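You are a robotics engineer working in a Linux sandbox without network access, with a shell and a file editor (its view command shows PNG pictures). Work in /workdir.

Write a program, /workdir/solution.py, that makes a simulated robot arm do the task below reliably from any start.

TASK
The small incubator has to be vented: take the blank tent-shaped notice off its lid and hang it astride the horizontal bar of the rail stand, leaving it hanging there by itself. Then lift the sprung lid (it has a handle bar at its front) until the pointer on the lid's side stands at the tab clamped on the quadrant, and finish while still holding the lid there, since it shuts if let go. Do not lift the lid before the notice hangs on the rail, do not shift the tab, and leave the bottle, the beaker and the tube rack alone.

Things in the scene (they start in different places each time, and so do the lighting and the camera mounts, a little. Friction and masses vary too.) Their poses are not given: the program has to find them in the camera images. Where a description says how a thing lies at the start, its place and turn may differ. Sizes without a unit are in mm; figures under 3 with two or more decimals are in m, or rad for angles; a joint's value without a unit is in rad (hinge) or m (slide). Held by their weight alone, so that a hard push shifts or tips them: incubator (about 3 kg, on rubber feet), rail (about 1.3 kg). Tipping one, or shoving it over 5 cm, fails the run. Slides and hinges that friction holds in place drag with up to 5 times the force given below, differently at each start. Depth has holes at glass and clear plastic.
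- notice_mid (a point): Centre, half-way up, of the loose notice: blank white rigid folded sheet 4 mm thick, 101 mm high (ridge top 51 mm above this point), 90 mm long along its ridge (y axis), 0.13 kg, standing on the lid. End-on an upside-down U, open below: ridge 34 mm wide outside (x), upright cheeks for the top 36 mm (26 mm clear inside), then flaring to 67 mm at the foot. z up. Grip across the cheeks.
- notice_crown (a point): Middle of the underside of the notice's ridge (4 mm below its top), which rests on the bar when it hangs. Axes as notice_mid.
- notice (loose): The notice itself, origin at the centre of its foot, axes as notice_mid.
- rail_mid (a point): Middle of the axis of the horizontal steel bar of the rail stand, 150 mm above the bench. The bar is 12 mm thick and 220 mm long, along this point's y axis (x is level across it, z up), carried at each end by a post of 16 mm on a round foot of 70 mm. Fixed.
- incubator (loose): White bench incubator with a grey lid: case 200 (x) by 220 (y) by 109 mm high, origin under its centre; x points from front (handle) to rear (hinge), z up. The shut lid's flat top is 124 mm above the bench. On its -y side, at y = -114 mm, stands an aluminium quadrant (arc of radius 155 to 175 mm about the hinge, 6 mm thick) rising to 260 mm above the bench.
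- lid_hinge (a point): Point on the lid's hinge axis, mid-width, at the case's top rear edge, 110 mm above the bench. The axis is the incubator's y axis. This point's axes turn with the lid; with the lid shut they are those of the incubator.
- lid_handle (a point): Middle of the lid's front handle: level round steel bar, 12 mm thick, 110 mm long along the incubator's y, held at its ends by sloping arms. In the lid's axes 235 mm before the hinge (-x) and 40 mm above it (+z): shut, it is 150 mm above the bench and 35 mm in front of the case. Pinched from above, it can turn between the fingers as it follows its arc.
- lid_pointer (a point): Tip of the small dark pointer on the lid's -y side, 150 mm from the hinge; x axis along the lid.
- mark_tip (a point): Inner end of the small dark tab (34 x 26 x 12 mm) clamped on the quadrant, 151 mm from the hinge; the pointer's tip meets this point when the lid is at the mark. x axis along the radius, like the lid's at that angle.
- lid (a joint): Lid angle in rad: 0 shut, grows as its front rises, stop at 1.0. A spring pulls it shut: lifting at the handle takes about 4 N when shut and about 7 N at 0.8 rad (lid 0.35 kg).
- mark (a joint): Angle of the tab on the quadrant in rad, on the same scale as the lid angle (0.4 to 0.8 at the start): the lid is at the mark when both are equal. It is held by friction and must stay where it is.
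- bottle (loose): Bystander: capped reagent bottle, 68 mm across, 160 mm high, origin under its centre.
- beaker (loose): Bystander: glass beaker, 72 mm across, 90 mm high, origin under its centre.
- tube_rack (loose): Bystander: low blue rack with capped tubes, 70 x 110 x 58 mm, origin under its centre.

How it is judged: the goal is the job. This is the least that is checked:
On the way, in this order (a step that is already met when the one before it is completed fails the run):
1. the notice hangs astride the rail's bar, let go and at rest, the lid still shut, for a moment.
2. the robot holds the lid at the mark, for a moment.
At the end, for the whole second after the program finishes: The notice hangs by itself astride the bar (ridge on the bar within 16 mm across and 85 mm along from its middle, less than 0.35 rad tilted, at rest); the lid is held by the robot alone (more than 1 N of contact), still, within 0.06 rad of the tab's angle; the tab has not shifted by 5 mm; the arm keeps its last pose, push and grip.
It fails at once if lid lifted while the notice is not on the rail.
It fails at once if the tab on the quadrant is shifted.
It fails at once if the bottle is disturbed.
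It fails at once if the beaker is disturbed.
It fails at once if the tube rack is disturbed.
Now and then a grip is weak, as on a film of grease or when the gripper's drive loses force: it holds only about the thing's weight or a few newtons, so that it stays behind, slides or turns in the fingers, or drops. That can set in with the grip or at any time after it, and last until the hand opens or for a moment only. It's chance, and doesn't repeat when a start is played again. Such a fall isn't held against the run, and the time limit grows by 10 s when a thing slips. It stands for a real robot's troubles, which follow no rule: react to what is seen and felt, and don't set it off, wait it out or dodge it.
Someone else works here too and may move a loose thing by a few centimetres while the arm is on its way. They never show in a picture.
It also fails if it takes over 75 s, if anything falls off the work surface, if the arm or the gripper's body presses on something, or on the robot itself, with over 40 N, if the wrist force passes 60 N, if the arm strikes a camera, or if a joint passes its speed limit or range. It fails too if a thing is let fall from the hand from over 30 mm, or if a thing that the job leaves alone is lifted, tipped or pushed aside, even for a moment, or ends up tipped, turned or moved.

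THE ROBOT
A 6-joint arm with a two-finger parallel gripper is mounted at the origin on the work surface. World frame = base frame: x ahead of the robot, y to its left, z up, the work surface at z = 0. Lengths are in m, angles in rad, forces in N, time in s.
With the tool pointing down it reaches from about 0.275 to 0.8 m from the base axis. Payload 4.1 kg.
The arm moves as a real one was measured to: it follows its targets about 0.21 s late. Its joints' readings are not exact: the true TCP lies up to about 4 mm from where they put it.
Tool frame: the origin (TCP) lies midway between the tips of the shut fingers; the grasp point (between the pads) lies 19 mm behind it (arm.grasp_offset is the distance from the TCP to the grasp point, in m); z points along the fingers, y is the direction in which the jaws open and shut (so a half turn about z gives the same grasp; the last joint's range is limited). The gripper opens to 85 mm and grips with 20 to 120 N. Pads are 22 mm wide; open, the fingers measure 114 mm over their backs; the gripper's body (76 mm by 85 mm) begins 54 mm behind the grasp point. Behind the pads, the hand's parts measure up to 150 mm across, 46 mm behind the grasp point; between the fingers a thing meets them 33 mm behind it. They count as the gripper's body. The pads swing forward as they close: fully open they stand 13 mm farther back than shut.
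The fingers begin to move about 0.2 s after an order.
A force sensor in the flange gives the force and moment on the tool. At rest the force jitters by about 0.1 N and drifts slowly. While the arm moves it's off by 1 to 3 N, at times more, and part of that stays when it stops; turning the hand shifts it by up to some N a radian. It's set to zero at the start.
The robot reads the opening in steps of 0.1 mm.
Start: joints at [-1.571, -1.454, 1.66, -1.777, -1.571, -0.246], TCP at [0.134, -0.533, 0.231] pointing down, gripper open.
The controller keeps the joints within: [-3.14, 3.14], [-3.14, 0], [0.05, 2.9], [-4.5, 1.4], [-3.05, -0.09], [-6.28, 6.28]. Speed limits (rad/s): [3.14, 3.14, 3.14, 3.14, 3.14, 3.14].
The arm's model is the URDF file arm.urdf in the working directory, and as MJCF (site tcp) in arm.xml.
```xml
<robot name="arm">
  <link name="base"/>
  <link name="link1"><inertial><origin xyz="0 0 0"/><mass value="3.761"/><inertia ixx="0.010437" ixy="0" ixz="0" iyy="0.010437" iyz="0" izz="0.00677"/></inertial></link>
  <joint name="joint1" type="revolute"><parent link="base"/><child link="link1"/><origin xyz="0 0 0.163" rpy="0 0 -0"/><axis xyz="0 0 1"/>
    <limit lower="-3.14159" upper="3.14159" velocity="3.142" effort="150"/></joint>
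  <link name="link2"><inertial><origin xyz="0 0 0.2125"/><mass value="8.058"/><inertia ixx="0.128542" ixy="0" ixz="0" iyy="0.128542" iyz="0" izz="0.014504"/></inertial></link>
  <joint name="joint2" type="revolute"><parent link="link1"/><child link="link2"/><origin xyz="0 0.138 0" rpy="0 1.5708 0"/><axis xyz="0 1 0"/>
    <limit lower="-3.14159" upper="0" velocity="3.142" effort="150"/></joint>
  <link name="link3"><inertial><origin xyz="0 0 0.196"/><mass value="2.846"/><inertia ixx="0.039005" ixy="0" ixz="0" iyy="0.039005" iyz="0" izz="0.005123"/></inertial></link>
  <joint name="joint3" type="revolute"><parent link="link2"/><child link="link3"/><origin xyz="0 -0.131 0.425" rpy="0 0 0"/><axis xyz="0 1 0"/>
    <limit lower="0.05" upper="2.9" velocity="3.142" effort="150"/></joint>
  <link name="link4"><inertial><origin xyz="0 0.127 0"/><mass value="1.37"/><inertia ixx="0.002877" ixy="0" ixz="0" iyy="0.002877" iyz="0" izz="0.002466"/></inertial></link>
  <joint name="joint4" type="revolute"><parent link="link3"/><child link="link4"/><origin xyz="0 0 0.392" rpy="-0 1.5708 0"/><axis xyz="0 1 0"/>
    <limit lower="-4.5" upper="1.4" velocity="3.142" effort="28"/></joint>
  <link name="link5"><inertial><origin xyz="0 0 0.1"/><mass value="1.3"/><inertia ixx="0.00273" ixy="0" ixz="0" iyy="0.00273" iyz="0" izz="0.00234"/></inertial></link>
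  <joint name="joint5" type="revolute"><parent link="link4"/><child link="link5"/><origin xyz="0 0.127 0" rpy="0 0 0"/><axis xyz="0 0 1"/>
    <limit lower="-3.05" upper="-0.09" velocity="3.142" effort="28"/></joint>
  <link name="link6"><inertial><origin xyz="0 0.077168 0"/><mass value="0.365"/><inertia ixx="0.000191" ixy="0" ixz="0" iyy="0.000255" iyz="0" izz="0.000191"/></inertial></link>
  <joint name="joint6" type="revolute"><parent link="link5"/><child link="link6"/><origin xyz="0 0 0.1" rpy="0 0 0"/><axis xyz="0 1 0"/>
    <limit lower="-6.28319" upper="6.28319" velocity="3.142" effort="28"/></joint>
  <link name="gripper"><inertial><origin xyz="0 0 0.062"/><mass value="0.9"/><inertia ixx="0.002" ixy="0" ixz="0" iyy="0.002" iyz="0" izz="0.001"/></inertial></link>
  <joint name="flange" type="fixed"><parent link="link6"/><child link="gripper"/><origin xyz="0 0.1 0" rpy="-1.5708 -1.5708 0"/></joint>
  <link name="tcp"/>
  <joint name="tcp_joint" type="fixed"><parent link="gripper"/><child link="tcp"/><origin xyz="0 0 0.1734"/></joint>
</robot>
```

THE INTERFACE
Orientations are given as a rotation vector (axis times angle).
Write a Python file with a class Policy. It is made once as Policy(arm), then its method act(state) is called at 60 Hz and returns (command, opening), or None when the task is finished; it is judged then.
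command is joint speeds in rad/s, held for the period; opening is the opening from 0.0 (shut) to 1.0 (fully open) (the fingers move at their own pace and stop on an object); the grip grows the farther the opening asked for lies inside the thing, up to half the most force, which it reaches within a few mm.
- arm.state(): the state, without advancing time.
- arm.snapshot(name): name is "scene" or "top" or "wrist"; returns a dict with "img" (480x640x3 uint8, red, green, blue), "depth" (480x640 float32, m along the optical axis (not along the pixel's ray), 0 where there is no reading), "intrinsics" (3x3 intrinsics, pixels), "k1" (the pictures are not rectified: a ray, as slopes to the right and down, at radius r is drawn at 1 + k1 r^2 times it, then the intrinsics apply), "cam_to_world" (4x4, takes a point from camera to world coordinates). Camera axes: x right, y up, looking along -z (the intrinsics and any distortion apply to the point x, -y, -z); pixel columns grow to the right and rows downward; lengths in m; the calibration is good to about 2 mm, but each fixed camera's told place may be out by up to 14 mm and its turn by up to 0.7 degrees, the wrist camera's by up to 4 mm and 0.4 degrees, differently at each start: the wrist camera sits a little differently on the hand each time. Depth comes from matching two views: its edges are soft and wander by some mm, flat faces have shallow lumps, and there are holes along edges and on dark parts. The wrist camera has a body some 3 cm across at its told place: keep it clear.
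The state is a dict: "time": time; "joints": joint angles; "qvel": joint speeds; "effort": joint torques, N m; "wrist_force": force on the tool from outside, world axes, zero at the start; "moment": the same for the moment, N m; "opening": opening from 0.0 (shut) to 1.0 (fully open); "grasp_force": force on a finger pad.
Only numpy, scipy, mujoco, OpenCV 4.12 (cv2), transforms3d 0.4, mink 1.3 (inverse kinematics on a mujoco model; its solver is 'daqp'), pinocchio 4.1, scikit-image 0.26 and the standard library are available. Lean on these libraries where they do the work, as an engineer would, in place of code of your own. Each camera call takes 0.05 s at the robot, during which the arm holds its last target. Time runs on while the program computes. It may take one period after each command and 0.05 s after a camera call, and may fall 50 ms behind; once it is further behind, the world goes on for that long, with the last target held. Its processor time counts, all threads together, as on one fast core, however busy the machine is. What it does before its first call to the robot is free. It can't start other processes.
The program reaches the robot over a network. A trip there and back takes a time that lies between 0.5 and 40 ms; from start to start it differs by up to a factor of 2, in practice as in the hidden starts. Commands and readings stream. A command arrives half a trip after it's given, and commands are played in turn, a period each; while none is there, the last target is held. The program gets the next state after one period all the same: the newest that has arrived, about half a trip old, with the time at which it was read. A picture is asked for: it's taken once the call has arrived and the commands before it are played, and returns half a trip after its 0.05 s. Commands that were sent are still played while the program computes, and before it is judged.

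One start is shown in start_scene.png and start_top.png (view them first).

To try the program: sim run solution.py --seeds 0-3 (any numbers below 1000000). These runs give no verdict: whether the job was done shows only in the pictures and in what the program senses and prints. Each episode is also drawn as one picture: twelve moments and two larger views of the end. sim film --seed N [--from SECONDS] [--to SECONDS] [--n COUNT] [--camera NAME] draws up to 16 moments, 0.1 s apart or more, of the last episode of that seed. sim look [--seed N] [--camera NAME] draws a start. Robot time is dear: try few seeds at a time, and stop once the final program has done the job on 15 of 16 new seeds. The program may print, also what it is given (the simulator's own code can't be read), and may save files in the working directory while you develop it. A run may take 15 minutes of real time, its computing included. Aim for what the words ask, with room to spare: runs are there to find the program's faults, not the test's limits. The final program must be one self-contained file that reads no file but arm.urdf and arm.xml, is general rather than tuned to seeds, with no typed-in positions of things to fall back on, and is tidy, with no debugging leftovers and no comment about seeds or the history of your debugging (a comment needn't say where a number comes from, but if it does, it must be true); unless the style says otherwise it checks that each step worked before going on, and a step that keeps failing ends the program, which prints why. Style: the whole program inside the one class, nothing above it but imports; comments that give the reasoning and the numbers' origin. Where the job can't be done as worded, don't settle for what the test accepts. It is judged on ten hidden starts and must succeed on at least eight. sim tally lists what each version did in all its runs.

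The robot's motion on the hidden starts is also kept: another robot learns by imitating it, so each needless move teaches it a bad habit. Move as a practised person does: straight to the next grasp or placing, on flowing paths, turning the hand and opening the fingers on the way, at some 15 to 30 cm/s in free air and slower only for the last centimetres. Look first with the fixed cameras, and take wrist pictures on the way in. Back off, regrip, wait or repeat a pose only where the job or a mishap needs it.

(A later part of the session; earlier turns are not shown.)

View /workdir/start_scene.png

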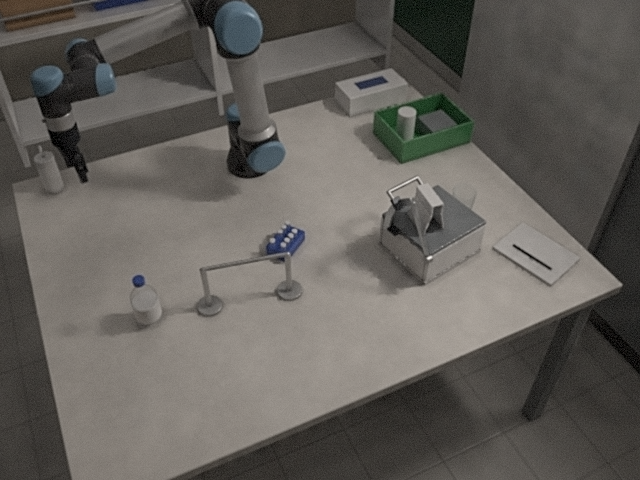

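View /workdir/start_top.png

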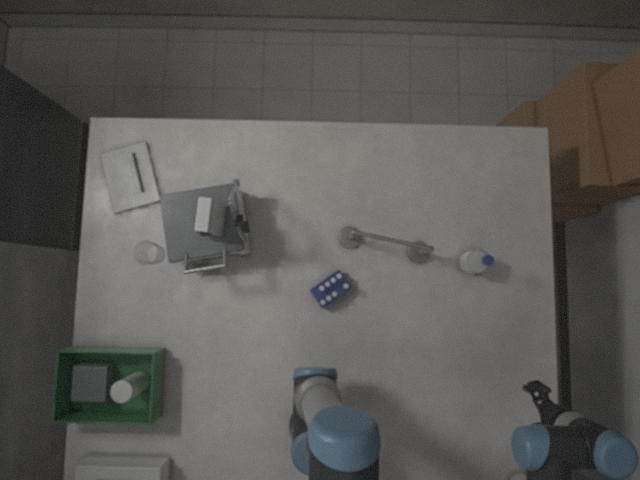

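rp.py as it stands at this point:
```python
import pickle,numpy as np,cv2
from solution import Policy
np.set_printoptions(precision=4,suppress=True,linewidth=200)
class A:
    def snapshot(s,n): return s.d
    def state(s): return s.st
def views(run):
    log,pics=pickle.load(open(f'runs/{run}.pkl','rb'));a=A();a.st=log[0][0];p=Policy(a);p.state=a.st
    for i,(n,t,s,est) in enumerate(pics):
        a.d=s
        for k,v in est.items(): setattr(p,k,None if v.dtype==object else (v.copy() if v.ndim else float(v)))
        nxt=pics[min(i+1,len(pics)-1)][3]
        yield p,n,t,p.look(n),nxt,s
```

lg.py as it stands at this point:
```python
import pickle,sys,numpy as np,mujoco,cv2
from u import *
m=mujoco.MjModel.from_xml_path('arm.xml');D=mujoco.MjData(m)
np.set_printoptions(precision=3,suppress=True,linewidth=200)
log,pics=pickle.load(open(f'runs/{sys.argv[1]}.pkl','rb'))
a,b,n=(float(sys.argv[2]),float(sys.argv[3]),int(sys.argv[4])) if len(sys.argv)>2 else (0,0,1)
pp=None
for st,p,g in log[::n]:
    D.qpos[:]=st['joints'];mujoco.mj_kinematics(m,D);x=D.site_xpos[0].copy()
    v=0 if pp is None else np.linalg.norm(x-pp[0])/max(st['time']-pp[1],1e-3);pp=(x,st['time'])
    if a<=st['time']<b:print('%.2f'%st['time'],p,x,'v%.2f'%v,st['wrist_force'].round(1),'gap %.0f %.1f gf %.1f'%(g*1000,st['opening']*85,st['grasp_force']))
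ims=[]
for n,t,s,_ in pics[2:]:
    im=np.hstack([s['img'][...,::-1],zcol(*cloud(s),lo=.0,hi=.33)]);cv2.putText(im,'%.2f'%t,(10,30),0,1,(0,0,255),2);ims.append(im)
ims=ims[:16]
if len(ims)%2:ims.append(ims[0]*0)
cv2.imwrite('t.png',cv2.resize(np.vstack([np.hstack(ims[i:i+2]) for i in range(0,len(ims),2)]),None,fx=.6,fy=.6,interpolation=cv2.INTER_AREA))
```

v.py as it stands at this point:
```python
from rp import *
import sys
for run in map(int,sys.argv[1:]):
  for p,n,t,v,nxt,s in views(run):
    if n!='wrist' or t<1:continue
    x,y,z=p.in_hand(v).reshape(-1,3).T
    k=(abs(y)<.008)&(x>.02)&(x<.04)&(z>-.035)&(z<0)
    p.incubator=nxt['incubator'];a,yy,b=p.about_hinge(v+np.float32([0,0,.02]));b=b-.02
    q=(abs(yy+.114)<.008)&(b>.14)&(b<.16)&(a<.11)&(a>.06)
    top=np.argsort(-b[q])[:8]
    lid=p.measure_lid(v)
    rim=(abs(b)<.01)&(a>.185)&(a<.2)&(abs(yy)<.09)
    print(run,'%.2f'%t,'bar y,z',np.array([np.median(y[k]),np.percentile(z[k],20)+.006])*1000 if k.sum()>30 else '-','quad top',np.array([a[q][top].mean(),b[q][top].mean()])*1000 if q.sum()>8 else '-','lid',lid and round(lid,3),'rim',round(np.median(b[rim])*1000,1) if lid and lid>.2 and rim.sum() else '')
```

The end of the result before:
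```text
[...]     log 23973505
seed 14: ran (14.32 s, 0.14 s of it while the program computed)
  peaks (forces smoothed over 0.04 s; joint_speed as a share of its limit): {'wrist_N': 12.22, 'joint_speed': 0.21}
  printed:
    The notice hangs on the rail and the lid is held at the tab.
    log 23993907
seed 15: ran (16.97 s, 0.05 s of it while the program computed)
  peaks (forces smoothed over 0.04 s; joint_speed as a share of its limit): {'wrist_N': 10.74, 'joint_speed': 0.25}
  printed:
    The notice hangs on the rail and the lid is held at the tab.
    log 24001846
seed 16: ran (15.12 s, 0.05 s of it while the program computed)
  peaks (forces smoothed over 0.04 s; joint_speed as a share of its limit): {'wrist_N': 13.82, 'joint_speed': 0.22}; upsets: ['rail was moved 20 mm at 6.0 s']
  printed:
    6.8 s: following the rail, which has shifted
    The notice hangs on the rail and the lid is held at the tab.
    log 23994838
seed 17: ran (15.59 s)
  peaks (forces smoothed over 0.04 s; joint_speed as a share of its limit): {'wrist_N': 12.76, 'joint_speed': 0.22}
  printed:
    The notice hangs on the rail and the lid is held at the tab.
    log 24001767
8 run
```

```bash
cd /workdir; cat > summ.py <<'E'
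from rp import *
import sys,re
for r in sys.argv[1:]:
    log,pics=pickle.load(open(f'runs/{r}.pkl','rb'));t=open(f'notes/{r}.txt').read()
    tabs=[float(x) for x in re.findall(r'measure_tab -> ([\d.]+)',t)];lid=re.findall(r'measure_lid -> ([\d.]+)',t);hold=re.findall(r'hold -> ([-\d.]+)',t)
    gf=np.array([l[0]['grasp_force'] for l in log]);op=np.array([l[0]['opening'] for l in log])*85;F=np.array([l[0]['wrist_force'] for l in log])
    k=np.where((gf>3)&(op>25))[0][6:-6];j=np.where((gf>3)&(op<20))[0][6:]
    print(r,'tabs',np.round(tabs,3),'lid',lid,'hold',hold[-1],'gf',gf[k].min().round(),gf[j].min().round() if len(j) else 0,'Fend',F[-1].round(1),'fails',len(re.findall('(rail|incubator) -> False|notice -> None',t)))
E
python summ.py 23974143 23979302 23974046 23973505 23993907 24001846 23994838 24001767; grep -E "rail|notice" notes/23973505.txt;python lg.py 23979302 11 14 6;  python lg.py 23973505 5.5 8.5 6
```

View /workdir/t.png

```text
23974143 tabs [0.819 0.812 0.818 0.816 0.818 0.818] lid ['0.8085', '0.8116'] hold 0.031 gf 61.0 31.0 Fend [-3.5  1.6 -8.7] fails 0
23979302 tabs [0.635 0.615 0.61  0.604 0.621 0.624 0.624] lid ['0.6068', '0.6097'] hold 0.031 gf 61.0 32.0 Fend [-3.3  2.1 -8. ] fails 0
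23974046 tabs [0.767 0.767 0.764 0.781 0.783] lid ['0.7597', '0.7625'] hold 0.031 gf 62.0 29.0 Fend [-4.6  1.1 -8.2] fails 1
23973505 tabs [0.63  0.639 0.638 0.647 0.646] lid ['0.6317', '0.6346'] hold 0.0308 gf 62.0 30.0 Fend [-2.8  0.8 -7.7] fails 1
23993907 tabs [0.592 0.59  0.599 0.598] lid ['0.5849', '0.5878'] hold 0.0309 gf 62.0 30.0 Fend [-2.3 -1.5 -7.3] fails 1
24001846 tabs [0.815 0.801 0.797 0.815 0.805 0.816 0.816] lid ['0.7965', '0.7995'] hold 0.0309 gf 61.0 29.0 Fend [-2.6  1.7 -7.8] fails 0
23994838 tabs [0.576 0.581 0.592 0.592] lid ['0.5734', '0.5764'] hold 0.0308 gf 61.0 30.0 Fend [-3.7  0.1 -7.2] fails 2
24001767 tabs [0.613 0.601 0.597 0.607 0.611 0.611] lid ['0.5947', '0.5981'] hold 0.0244 gf 10.0 30.0 Fend [-1.4  0.  -8.1] fails 0
   [0.05] find_rail -> [0.6851 0.1813 0.156  1.1658]  (0 ms)
   [0.05] find_notice -> [ 0.5983 -0.136   0.2251  0.5143]  (4 ms)
   [2.73] find_notice -> [ 0.5871 -0.144   0.2246  0.5175]  (5 ms)
   [3.00] find_notice -> [ 0.5871 -0.1439  0.2249  0.512 ]  (4 ms)
   [3.58] find_notice -> [ 0.5873 -0.1432  0.2252  0.5166]  (4 ms)
   [5.77] track_rail -> False [0.6851 0.1813 0.156  1.1658] (0 ms)
   [6.07] track_rail -> True [0.67   0.1702 0.1561 1.1739] (0 ms)
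   [6.97] track_rail -> True [0.6648 0.1724 0.1562 1.1775] (0 ms)
   [7.69] track_rail -> True [0.6648 0.1724 0.1562 1.1766] (3 ms)
   [8.04] find_notice -> [0.665  0.1722 0.1598 1.1874]  (4 ms)
11.03 [ 0.426  0.261  0.128 -1.8  ] [0.427 0.262 0.151] v0.15 [-0.6  0.6 -0.8] gap 40 40.0 gf 0.0
11.12 [ 0.426  0.261  0.126 -1.8  ] [0.426 0.262 0.139] v0.12 [-1.4  0.1 -0.6] gap 40 40.0 gf 0.0
11.28 [ 0.426  0.261  0.126 -1.8  ] [0.426 0.261 0.13 ] v0.06 [-0.7 -0.2 -0. ] gap 10 40.0 gf 0.0
11.38 [ 0.426  0.261  0.126 -1.8  ] [0.426 0.261 0.128] v0.02 [-0.9  0.4  0.7] gap 10 40.0 gf 0.0
11.47 [ 0.426  0.261  0.126 -1.8  ] [0.426 0.261 0.127] v0.01 [-1.   0.2  0.3] gap 10 34.2 gf 0.0
11.57 [ 0.426  0.261  0.126 -1.8  ] [0.426 0.261 0.127] v0.00 [-0.7 -0.   0. ] gap 10 19.3 gf 0.0
11.68 [ 0.426  0.261  0.126 -1.8  ] [0.426 0.261 0.127] v0.00 [-0.5  0.3  0.8] gap 10 10.7 gf 33.6
11.78 [ 0.426  0.261  0.128 -1.8  ] [0.426 0.261 0.127] v0.00 [-0.5 -0.2  1.5] gap 10 10.7 gf 33.7
11.88 [ 0.427  0.261  0.133 -1.8  ] [0.426 0.261 0.127] v0.00 [ 0.4  0.1 -1.7] gap 10 10.7 gf 33.5
11.97 [ 0.429  0.261  0.142 -1.8  ] [0.426 0.261 0.129] v0.02 [ 1.2  1.5 -4.6] gap 10 10.7 gf 33.4
12.07 [ 0.433  0.26   0.155 -1.8  ] [0.427 0.261 0.133] v0.05 [ 1.4  1.6 -5.1] gap 10 10.7 gf 33.4
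12.18 [ 0.437  0.259  0.17  -1.8  ] [0.429 0.261 0.142] v0.09 [-1.9  2.4 -6.1] gap 10 10.7 gf 33.3
12.28 [ 0.443  0.257  0.185 -1.8  ] [0.432 0.26  0.153] v0.12 [-6.   0.9 -4.8] gap 10 10.7 gf 33.3
12.38 [ 0.45   0.256  0.2   -1.8  ] [0.436 0.259 0.167] v0.14 [-9.1  0.7 -4.2] gap 10 10.7 gf 33.2
12.47 [ 0.457  0.254  0.214 -1.8  ] [0.442 0.258 0.181] v0.16 [-10.4   0.6  -3.2] gap 10 10.7 gf 33.1
12.57 [ 0.466  0.252  0.228 -1.8  ] [0.448 0.256 0.196] v0.16 [-9.2  0.3 -3.1] gap 10 10.7 gf 32.9
12.68 [ 0.475  0.25   0.24  -1.8  ] [0.456 0.254 0.21 ] v0.16 [-9.5  1.2 -4. ] gap 10 10.7 gf 32.7
12.78 [ 0.482  0.248  0.25  -1.8  ] [0.464 0.252 0.224] v0.16 [-7.   1.9 -5.5] gap 10 10.7 gf 32.5
12.88 [ 0.487  0.247  0.255 -1.8  ] [0.472 0.25  0.236] v0.15 [-1.6  3.  -7.8] gap 10 10.7 gf 32.1
12.97 [ 0.489  0.246  0.258 -1.8  ] [0.479 0.249 0.245] v0.12 [  1.7   3.2 -10.6] gap 10 10.7 gf 31.8
13.07 [ 0.49   0.246  0.258 -1.8  ] [0.484 0.247 0.251] v0.08 [  0.7   3.3 -10.6] gap 10 10.7 gf 31.7
13.18 [ 0.49   0.246  0.258 -1.8  ] [0.487 0.247 0.254] v0.04 [  2.4   3.7 -12.1] gap 10 10.7 gf 31.6
13.28 [ 0.49   0.246  0.258 -1.8  ] [0.488 0.246 0.256] v0.02 [  0.7   3.1 -10.6] gap 10 10.7 gf 31.7
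13.43 [ 0.49   0.246  0.258 -1.8  ] [0.489 0.246 0.257] v0.01 [-1.2  2.5 -9.5] gap 10 10.7 gf 31.8
13.53 [ 0.49   0.246  0.258 -1.8  ] [0.489 0.246 0.257] v0.00 [-2.4  2.1 -8.3] gap 10 10.7 gf 31.9
13.62 [ 0.49   0.246  0.258 -1.8  ] [0.489 0.246 0.257] v0.00 [-3.   1.7 -8.3] gap 10 10.7 gf 31.9
13.72 [ 0.49   0.246  0.258 -1.8  ] [0.489 0.246 0.257] v0.00 [-3.   1.8 -8.2] gap 10 10.7 gf 32.0
5.52 [ 0.669  0.129  0.287 -2.081] [0.652 0.069 0.287] v0.28 [ 2.1  2.2 -0.4] gap 22 33.0 gf 62.0
5.62 [ 0.676  0.152  0.286 -2.035] [0.66  0.096 0.287] v0.28 [ 0.7  3.7 -1.1] gap 22 33.0 gf 62.0
5.72 [ 0.681  0.169  0.28  -2.001] [0.668 0.122 0.287] v0.27 [ 2.   2.  -2.3] gap 22 33.0 gf 62.0
5.87 [ 0.684  0.178  0.27  -1.983] [0.677 0.152 0.283] v0.21 [ 1.1  3.1 -0.5] gap 22 33.0 gf 62.0
5.97 [ 0.685  0.181  0.254 -1.976] [0.68  0.165 0.278] v0.14 [1.9 3.2 0.6] gap 22 33.0 gf 62.0
6.12 [ 0.685  0.181  0.235 -1.976] [0.684 0.176 0.263] v0.13 [ 2.6  2.8 -2.3] gap 22 33.0 gf 62.0
6.22 [ 0.68   0.178  0.215 -1.973] [0.685 0.179 0.251] v0.12 [2.1 1.8 1.6] gap 22 33.0 gf 62.0
6.32 [ 0.673  0.172  0.195 -1.969] [0.684 0.179 0.235] v0.15 [ 1.4  2.9 -1.3] gap 22 33.0 gf 62.0
6.42 [ 0.67   0.17   0.175 -1.968] [0.68  0.177 0.217] v0.19 [ 2.1  2.2 -0.1] gap 22 33.0 gf 62.0
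6.52 [ 0.67   0.17   0.157 -1.968] [0.675 0.174 0.198] v0.20 [ 1.8  1.9 -2.1] gap 22 33.0 gf 62.0
6.62 [ 0.67   0.17   0.143 -1.968] [0.673 0.172 0.179] v0.19 [ 1.1  2.5 -2. ] gap 22 33.0 gf 62.0
6.72 [ 0.67   0.17   0.134 -1.968] [0.671 0.171 0.162] v0.17 [ 0.1  0.4 -2.4] gap 22 33.0 gf 62.0
6.82 [ 0.67   0.17   0.131 -1.968] [0.671 0.17  0.148] v0.14 [ 2.3  1.8 -1.7] gap 22 33.0 gf 62.0
6.92 [ 0.67   0.17   0.13  -1.968] [0.67  0.17  0.139] v0.09 [ 0.8  2.  -2.5] gap 22 33.0 gf 62.0
7.07 [ 0.669  0.171  0.13  -1.967] [0.67  0.17  0.133] v0.04 [ 1.3  1.3 -1.7] gap 22 33.0 gf 62.0
7.17 [ 0.667  0.171  0.13  -1.966] [0.67  0.17  0.131] v0.01 [ 1.4  2.4 -1.2] gap 22 33.0 gf 62.0
7.27 [ 0.665  0.172  0.13  -1.964] [0.669 0.171 0.13 ] v0.01 [ 1.4  1.8 -1.2] gap 22 33.0 gf 62.0
7.37 [ 0.665  0.172  0.13  -1.964] [0.667 0.171 0.13 ] v0.02 [ 1.3  2.  -1.2] gap 22 33.0 gf 62.0
7.47 [ 0.665  0.172  0.13  -1.964] [0.666 0.172 0.13 ] v0.01 [ 1.2  1.8 -0.9] gap 22 33.0 gf 62.0
7.57 [ 0.665  0.172  0.13  -1.964] [0.665 0.172 0.13 ] v0.01 [ 1.3  2.1 -1.2] gap 22 33.0 gf 62.0
7.72 [ 0.665  0.172  0.13  -1.964] [0.665 0.172 0.13 ] v0.00 [ 1.8  2.  -1.1] gap 60 33.0 gf 62.0
7.83 [ 0.665  0.172  0.13  -1.964] [0.665 0.172 0.13 ] v0.00 [ 1.7  1.9 -1.2] gap 60 33.0 gf 62.0
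7.92 [ 0.665  0.172  0.13  -1.964] [0.665 0.172 0.13 ] v0.00 [1.5 2.1 0.2] gap 60 36.5 gf 0.0
8.07 [ 0.665  0.172  0.13  -1.964] [0.665 0.172 0.13 ] v0.00 [1.5 2.  0.1] gap 60 58.4 gf 0.0
8.18 [ 0.665  0.172  0.133 -1.964] [0.665 0.172 0.13 ] v0.00 [ 1.6  1.8 -0.1] gap 60 60.0 gf 0.0
8.28 [ 0.665  0.172  0.141 -1.964] [0.665 0.172 0.131] v0.01 [ 1.   2.4 -0.4] gap 60 60.0 gf 0.0
8.38 [ 0.664  0.172  0.157 -1.964] [0.665 0.172 0.134] v0.03 [ 1.   2.8 -1. ] gap 60 60.0 gf 0.0
8.47 [ 0.662  0.169  0.18  -1.96 ] [0.665 0.172 0.143] v0.08 [ 0.9  2.5 -1.5] gap 60 60.0 gf 0.0
```

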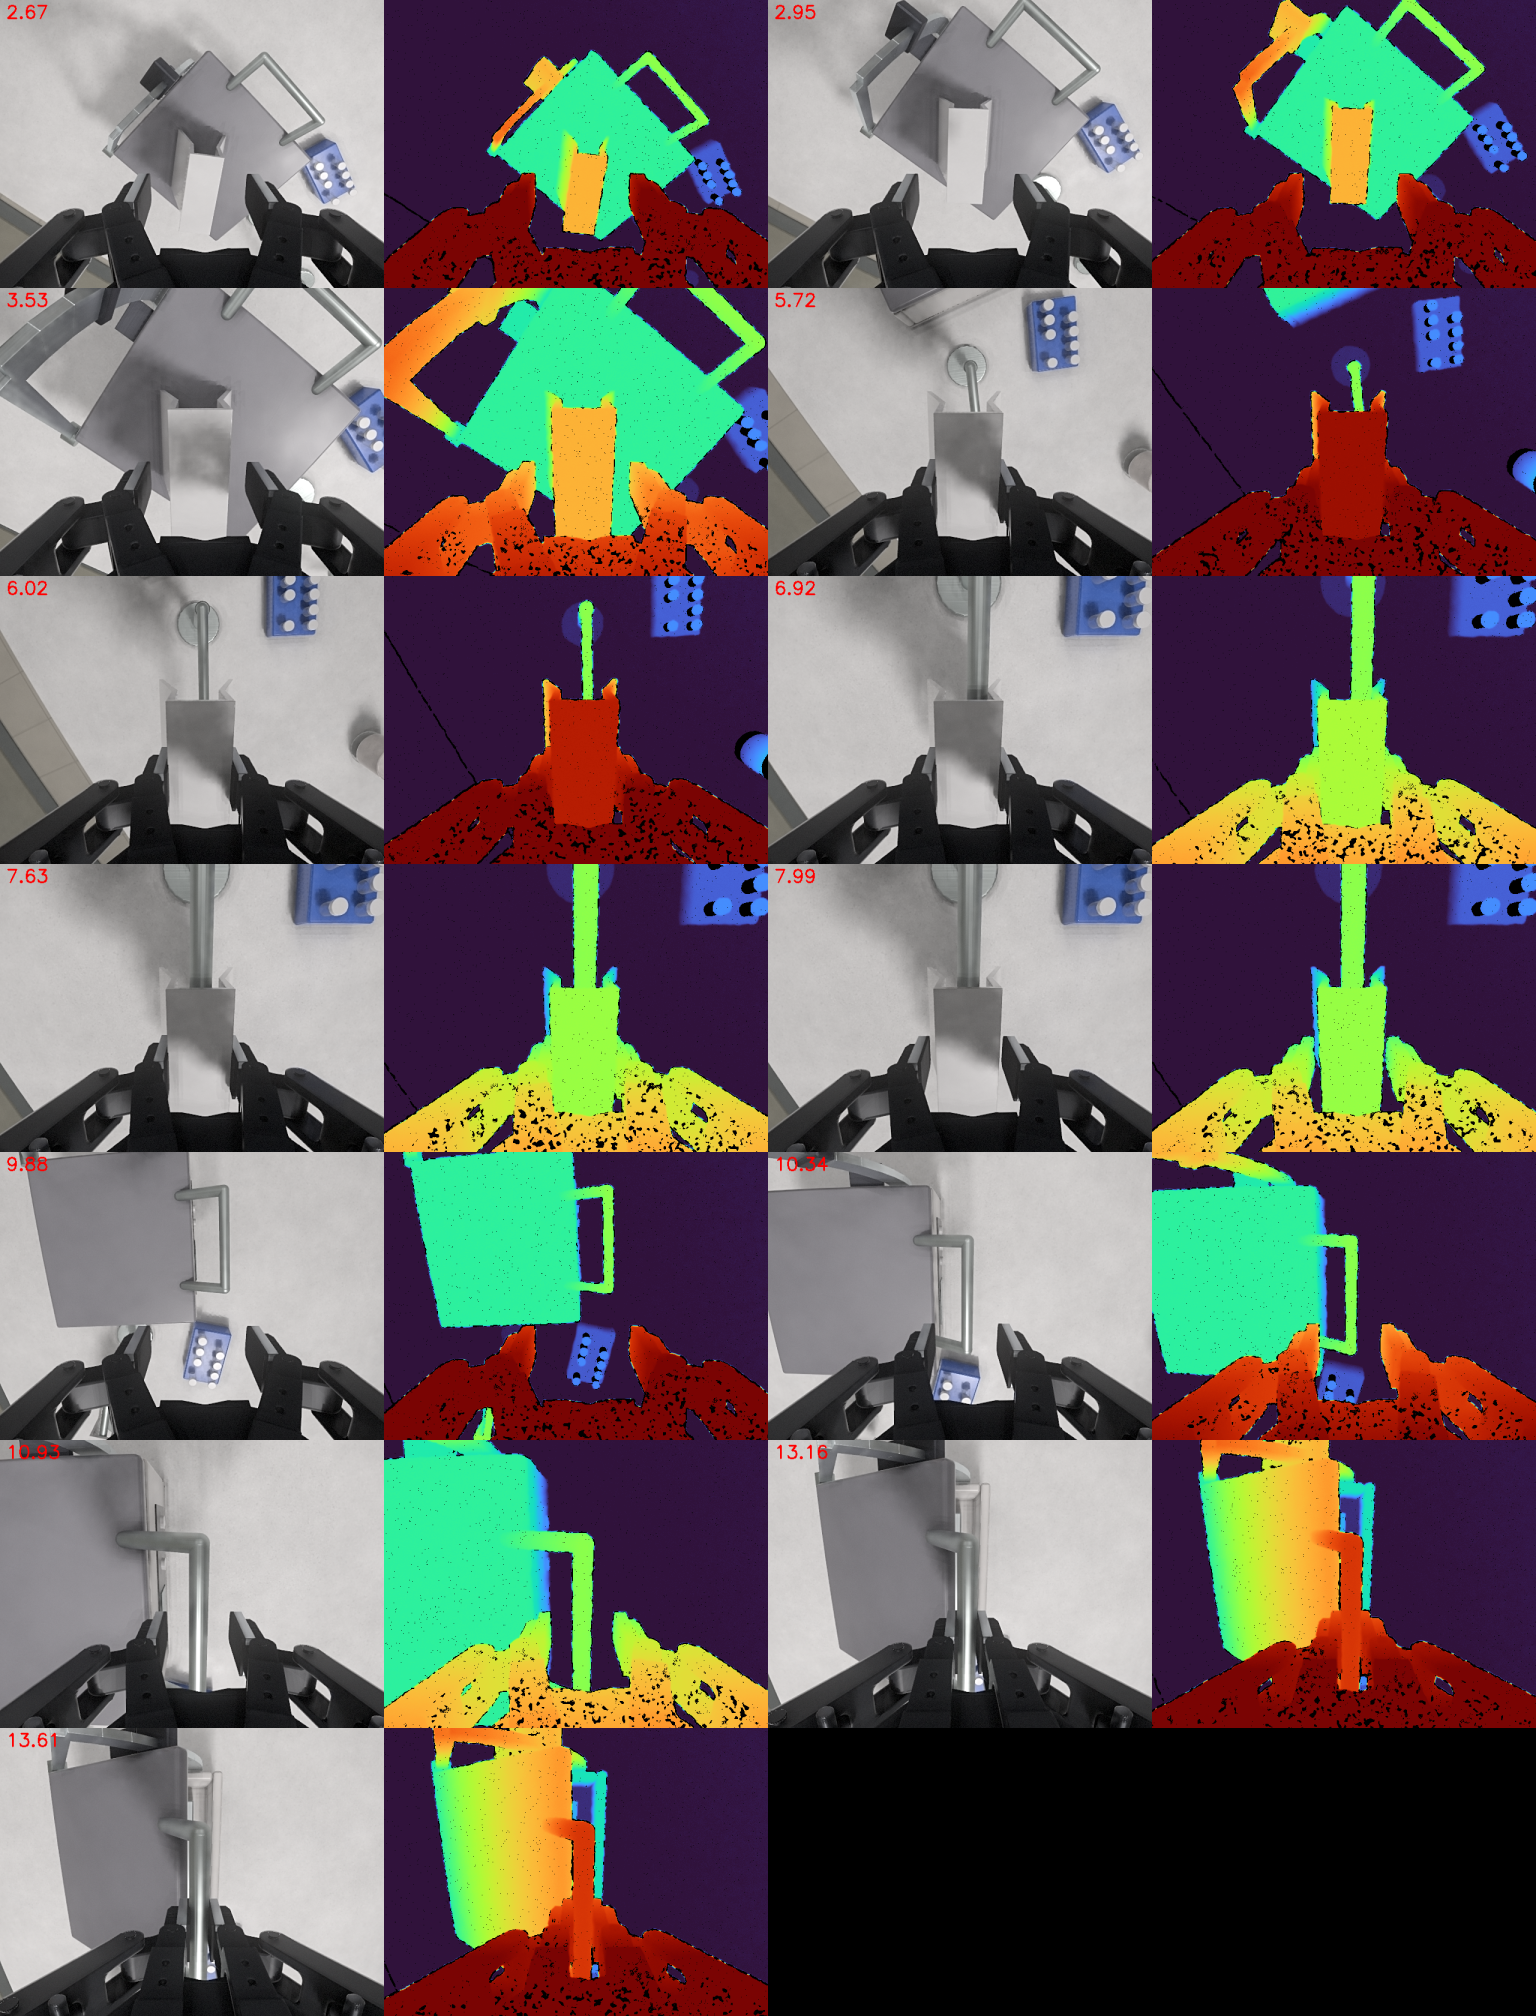

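```bash
cd /workdir; grep -E "hold|rail|notice" notes/24001767.txt; python lg.py 24001767 4 9.5 6 | awk '{print}' | cut -c1-120; for r in 23974143 23979302 23974046 24001846; do python v.py $r | grep -E "quad top \[" | cut -c1-150; done
```

```text
   [0.05] find_rail -> [ 0.4396 -0.2662  0.156   1.6584]  (0 ms)
   [0.05] find_notice -> [0.6648 0.1273 0.2257 2.6372]  (4 ms)
   [3.52] find_notice -> [0.678  0.1166 0.2254 2.6499]  (4 ms)
   [3.79] find_notice -> [0.6789 0.117  0.2258 2.645 ]  (4 ms)
   [4.39] find_notice -> [0.6786 0.1179 0.2261 2.6468]  (5 ms)
   [7.09] measure_hold -> 0.0244  (1 ms)
   [7.09] track_rail -> True [ 0.4517 -0.2651  0.1562  1.6606] (3 ms)
   [7.40] measure_hold -> 0.0245  (2 ms)
   [7.40] track_rail -> True [ 0.4519 -0.2782  0.1559  1.667 ] (4 ms)
   [8.28] measure_hold -> 0.0244  (0 ms)
   [8.28] track_rail -> True [ 0.4532 -0.278   0.1561  1.6599] (0 ms)
   [8.65] find_notice -> [ 0.4531 -0.2797  0.1605  1.6734]  (6 ms)
4.01 [ 0.679  0.117  0.212 -0.495] [0.672 0.119 0.246] v0.15 [-1.7 -1.8 -0.5] gap 60 60.0 gf 0.0
4.11 [ 0.679  0.117  0.201 -0.496] [0.676 0.118 0.231] v0.16 [-1.4 -0.8 -0.9] gap 60 60.0 gf 0.0
4.21 [ 0.679  0.117  0.196 -0.497] [0.678 0.117 0.216] v0.14 [-1.2 -0.3 -0.3] gap 60 60.0 gf 0.0
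4.31 [ 0.679  0.117  0.195 -0.497] [0.678 0.117 0.206] v0.10 [-1.4 -0.5 -0.4] gap 60 60.0 gf 0.0
4.46 [ 0.679  0.117  0.195 -0.497] [0.679 0.117 0.198] v0.05 [-1.7 -1.  -0.1] gap 22 60.0 gf 0.0
4.56 [ 0.679  0.117  0.195 -0.497] [0.679 0.117 0.196] v0.02 [-1.7 -1.2  0.3] gap 22 60.0 gf 0.0
4.66 [ 0.679  0.117  0.195 -0.497] [0.679 0.117 0.195] v0.01 [-1.6 -1.2 -0. ] gap 22 51.8 gf 0.0
4.76 [ 0.679  0.117  0.195 -0.497] [0.679 0.117 0.195] v0.00 [-2.  -1.3  0.1] gap 22 36.9 gf 0.0
4.86 [ 0.679  0.117  0.195 -0.497] [0.679 0.117 0.195] v0.00 [-2.7 -1.5  3.1] gap 22 33.0 gf 61.4
4.96 [ 0.679  0.117  0.199 -0.497] [0.679 0.117 0.195] v0.00 [-1.8 -1.1  1.3] gap 22 33.0 gf 61.3
5.06 [ 0.679  0.117  0.21  -0.497] [0.679 0.117 0.196] v0.01 [-1.7 -1.3 -2.1] gap 22 33.0 gf 60.8
5.16 [ 0.679  0.117  0.228 -0.497] [0.679 0.117 0.201] v0.05 [-2.3 -1.9 -2.5] gap 22 33.0 gf 60.8
5.26 [ 0.678  0.116  0.253 -0.499] [0.679 0.117 0.211] v0.10 [-1.7 -0.8 -3. ] gap 22 33.0 gf 60.8
5.36 [ 0.675  0.111  0.281 -0.511] [0.679 0.117 0.228] v0.17 [-1.8 -0.9 -2. ] gap 22 33.0 gf 60.8
5.46 [ 0.669  0.1    0.309 -0.539] [0.678 0.115 0.251] v0.23 [-1.  -0.1 -1.5] gap 22 33.0 gf 60.8
5.56 [ 0.658  0.083  0.335 -0.584] [0.675 0.11  0.276] v0.26 [-1.6 -1.1 -1.3] gap 22 33.0 gf 60.9
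5.66 [ 0.644  0.061  0.354 -0.641] [0.669 0.099 0.303] v0.29 [-2.1 -0.3 -2.2] gap 22 33.0 gf 60.9
5.76 [ 0.629  0.037  0.366 -0.702] [0.659 0.083 0.327] v0.31 [-1.3  0.9 -2.3] gap 22 33.0 gf 60.9
5.86 [ 0.614  0.013  0.371 -0.763] [0.646 0.063 0.346] v0.31 [-0.9 -0.1 -1.4] gap 22 33.0 gf 60.9
5.96 [ 0.599 -0.01   0.372 -0.825] [0.633 0.04  0.359] v0.29 [-0.4  0.1  1.4] gap 22 33.0 gf 61.0
6.06 [ 0.585 -0.034  0.372 -0.886] [0.618 0.017 0.367] v0.28 [-1.1  0.9  0.5] gap 22 33.0 gf 61.0
6.16 [ 0.57  -0.058  0.372 -0.947] [ 0.603 -0.006  0.37 ] v0.28 [-0.1 -1.2 -2.7] gap 22 33.0 gf 61.0
6.26 [ 0.555 -0.082  0.372 -1.008] [ 0.588 -0.03   0.371] v0.28 [ 0.6 -1.2 -1. ] gap 22 33.0 gf 61.0
6.36 [ 0.54  -0.105  0.372 -1.069] [ 0.574 -0.054  0.371] v0.28 [ 0.9 -0.2 -1.4] gap 22 33.0 gf 61.0
6.46 [ 0.525 -0.129  0.371 -1.13 ] [ 0.559 -0.077  0.372] v0.28 [ 0.4 -0.8 -1.6] gap 22 33.0 gf 61.0
6.56 [ 0.51  -0.153  0.368 -1.191] [ 0.544 -0.101  0.372] v0.28 [-0.4  1.  -1.9] gap 22 33.0 gf 61.0
6.66 [ 0.496 -0.177  0.36  -1.253] [ 0.529 -0.125  0.37 ] v0.28 [-0.5 -0.7 -0.1] gap 22 33.0 gf 61.0
6.76 [ 0.481 -0.2    0.346 -1.314] [ 0.514 -0.149  0.367] v0.28 [-0.3 -2.3 -2.4] gap 22 33.0 gf 60.7
6.86 [ 0.466 -0.224  0.328 -1.373] [ 0.5   -0.172  0.359] v0.29 [-1.6  1.3 -1.2] gap 22 33.6 gf 16.7
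6.96 [ 0.454 -0.243  0.308 -1.424] [ 0.485 -0.196  0.346] v0.30 [ 2.9  0.8 -2.2] gap 22 32.6 gf 66.3
7.11 [ 0.445 -0.257  0.288 -1.459] [ 0.465 -0.228  0.321] v0.30 [-1.2  0.3 -3. ] gap 22 32.6 gf 66.3
7.21 [ 0.443 -0.264  0.269 -1.477] [ 0.455 -0.243  0.305] v0.23 [-1.3 -0.7  0.2] gap 22 32.6 gf 66.3
7.31 [ 0.448 -0.265  0.253 -1.482] [ 0.449 -0.254  0.289] v0.20 [ 0.3  1.  -1.1] gap 22 32.6 gf 66.3
7.47 [ 0.451 -0.266  0.235 -1.481] [ 0.447 -0.262  0.264] v0.17 [ 0.2  0.5 -2.9] gap 22 32.6 gf 66.3
7.57 [ 0.452 -0.271  0.215 -1.478] [ 0.449 -0.264  0.252] v0.13 [ 0.4  0.7 -2.4] gap 22 32.6 gf 66.3
7.67 [ 0.452 -0.276  0.195 -1.475] [ 0.451 -0.267  0.236] v0.16 [ 1.5  0.6 -0.9] gap 22 32.6 gf 66.3
7.77 [ 0.452 -0.278  0.175 -1.475] [ 0.452 -0.271  0.218] v0.19 [ 0.5  1.1 -1.3] gap 22 32.6 gf 66.3
7.87 [ 0.452 -0.278  0.158 -1.475] [ 0.452 -0.275  0.198] v0.20 [ 2.  -0.5 -3.4] gap 22 32.6 gf 66.3
7.97 [ 0.452 -0.278  0.146 -1.475] [ 0.452 -0.277  0.18 ] v0.19 [ 0.5  0.8 -2. ] gap 22 32.6 gf 66.3
8.07 [ 0.452 -0.278  0.139 -1.475] [ 0.452 -0.278  0.163] v0.16 [ 0.8 -0.3 -1.5] gap 22 32.6 gf 66.3
8.17 [ 0.452 -0.278  0.137 -1.475] [ 0.452 -0.278  0.151] v0.12 [ 1.1 -0.4 -2.8] gap 22 32.6 gf 66.3
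8.32 [ 0.452 -0.278  0.136 -1.475] [ 0.452 -0.278  0.141] v0.07 [ 0.2  0.2 -1.8] gap 60 32.6 gf 66.3
8.42 [ 0.452 -0.278  0.136 -1.475] [ 0.452 -0.278  0.138] v0.03 [ 0.2 -0.1 -2.7] gap 60 32.6 gf 66.3
8.52 [ 0.452 -0.278  0.136 -1.475] [ 0.452 -0.278  0.137] v0.01 [ 0.6 -0.3  0.5] gap 60 36.1 gf 0.0
8.67 [ 0.452 -0.278  0.137 -1.475] [ 0.452 -0.278  0.137] v0.00 [0.2 0.1 0.6] gap 60 58.0 gf 0.0
8.77 [ 0.452 -0.278  0.138 -1.475] [ 0.452 -0.278  0.137] v0.00 [0.5 0.7 0.6] gap 60 60.0 gf 0.0
8.87 [ 0.452 -0.278  0.146 -1.475] [ 0.452 -0.278  0.137] v0.00 [ 0.3  0.6 -0.2] gap 60 60.0 gf 0.0
8.97 [ 0.452 -0.278  0.161 -1.475] [ 0.452 -0.278  0.14 ] v0.03 [-0.   0.1 -1. ] gap 60 60.0 gf 0.0
9.07 [ 0.453 -0.274  0.183 -1.476] [ 0.452 -0.278  0.147] v0.08 [ 1.7 -1.6 -1.2] gap 60 60.0 gf 0.0
9.17 [ 0.454 -0.264  0.209 -1.48 ] [ 0.452 -0.277  0.161] v0.14 [-0.3 -0.2 -0.7] gap 60 60.0 gf 0.0
9.27 [ 0.457 -0.246  0.235 -1.488] [ 0.453 -0.273  0.181] v0.20 [ 0.7 -0.2 -1.6] gap 60 60.0 gf 0.0
9.37 [ 0.46  -0.222  0.257 -1.498] [ 0.455 -0.263  0.205] v0.26 [ 0.3 -0.9  0.1] gap 60 60.0 gf 0.0
9.47 [ 0.464 -0.195  0.271 -1.509] [ 0.458 -0.247  0.229] v0.29 [-0.  -1.1  0.7] gap 60 60.0 gf 0.0
23974143 3.91 bar y,z - quad top [ 91.4649 151.3751] lid 0.003 rim 
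23974143 4.14 bar y,z - quad top [ 90.3289 151.6094] lid 0.003 rim 
23974143 12.17 bar y,z - quad top [ 91.1378 150.6634] lid 0.0 rim 
23974143 15.71 bar y,z [ -0.3538 -14.3851] quad top [ 90.0691 150.8323] lid 0.809 rim -1.7
23974143 16.16 bar y,z [ -0.357  -14.5366] quad top [ 89.7477 150.9289] lid 0.812 rim -1.8
23979302 3.56 bar y,z - quad top [ 90.9176 150.2271] lid 0.009 rim 
23979302 3.81 bar y,z - quad top [ 93.0883 150.3407] lid 0.008 rim 
23979302 4.41 bar y,z [  0.0974 -17.1689] quad top [ 94.0073 151.1856] lid 1.021 rim 
23979302 6.69 bar y,z [ -0.1128 -25.5271] quad top [ 89.5446 147.8328] lid None rim 
23979302 10.08 bar y,z - quad top [ 90.7429 150.417 ] lid 0.003 rim 
23979302 13.36 bar y,z [  0.088  -16.8668] quad top [ 90.8699 150.5937] lid 0.607 rim 0.2
23979302 13.81 bar y,z [  0.082  -16.8366] quad top [ 90.8137 150.7398] lid 0.61 rim 0.3
23974046 2.23 bar y,z - quad top [ 91.9661 150.4991] lid 0.001 rim 
23974046 2.52 bar y,z - quad top [ 93.423  148.8322] lid 0.001 rim 
23974046 14.04 bar y,z [ -0.5112 -15.075 ] quad top [ 90.5324 150.8576] lid 0.76 rim -1.1
23974046 14.49 bar y,z [ -0.5306 -15.0534] quad top [ 89.4022 151.2171] lid 0.763 rim -1.2
24001846 3.77 bar y,z - quad top [ 92.3437 150.0707] lid 0.693 rim 
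24001846 4.14 bar y,z - quad top [ 92.9988 150.6789] lid 0.727 rim 
24001846 4.74 bar y,z [  0.0926 -16.7266] quad top [101.7242 158.2594] lid 0.907 rim 
24001846 11.67 bar y,z - quad top [ 92.5489 149.7635] lid -0.001 rim 
24001846 15.18 bar y,z [ -0.5574 -14.1687] quad top [ 89.8416 150.7627] lid 0.796 rim -1.3
24001846 15.62 bar y,z [ -0.5597 -14.2985] quad top [ 89.6372 150.3076] lid 0.799 rim -1.1
```

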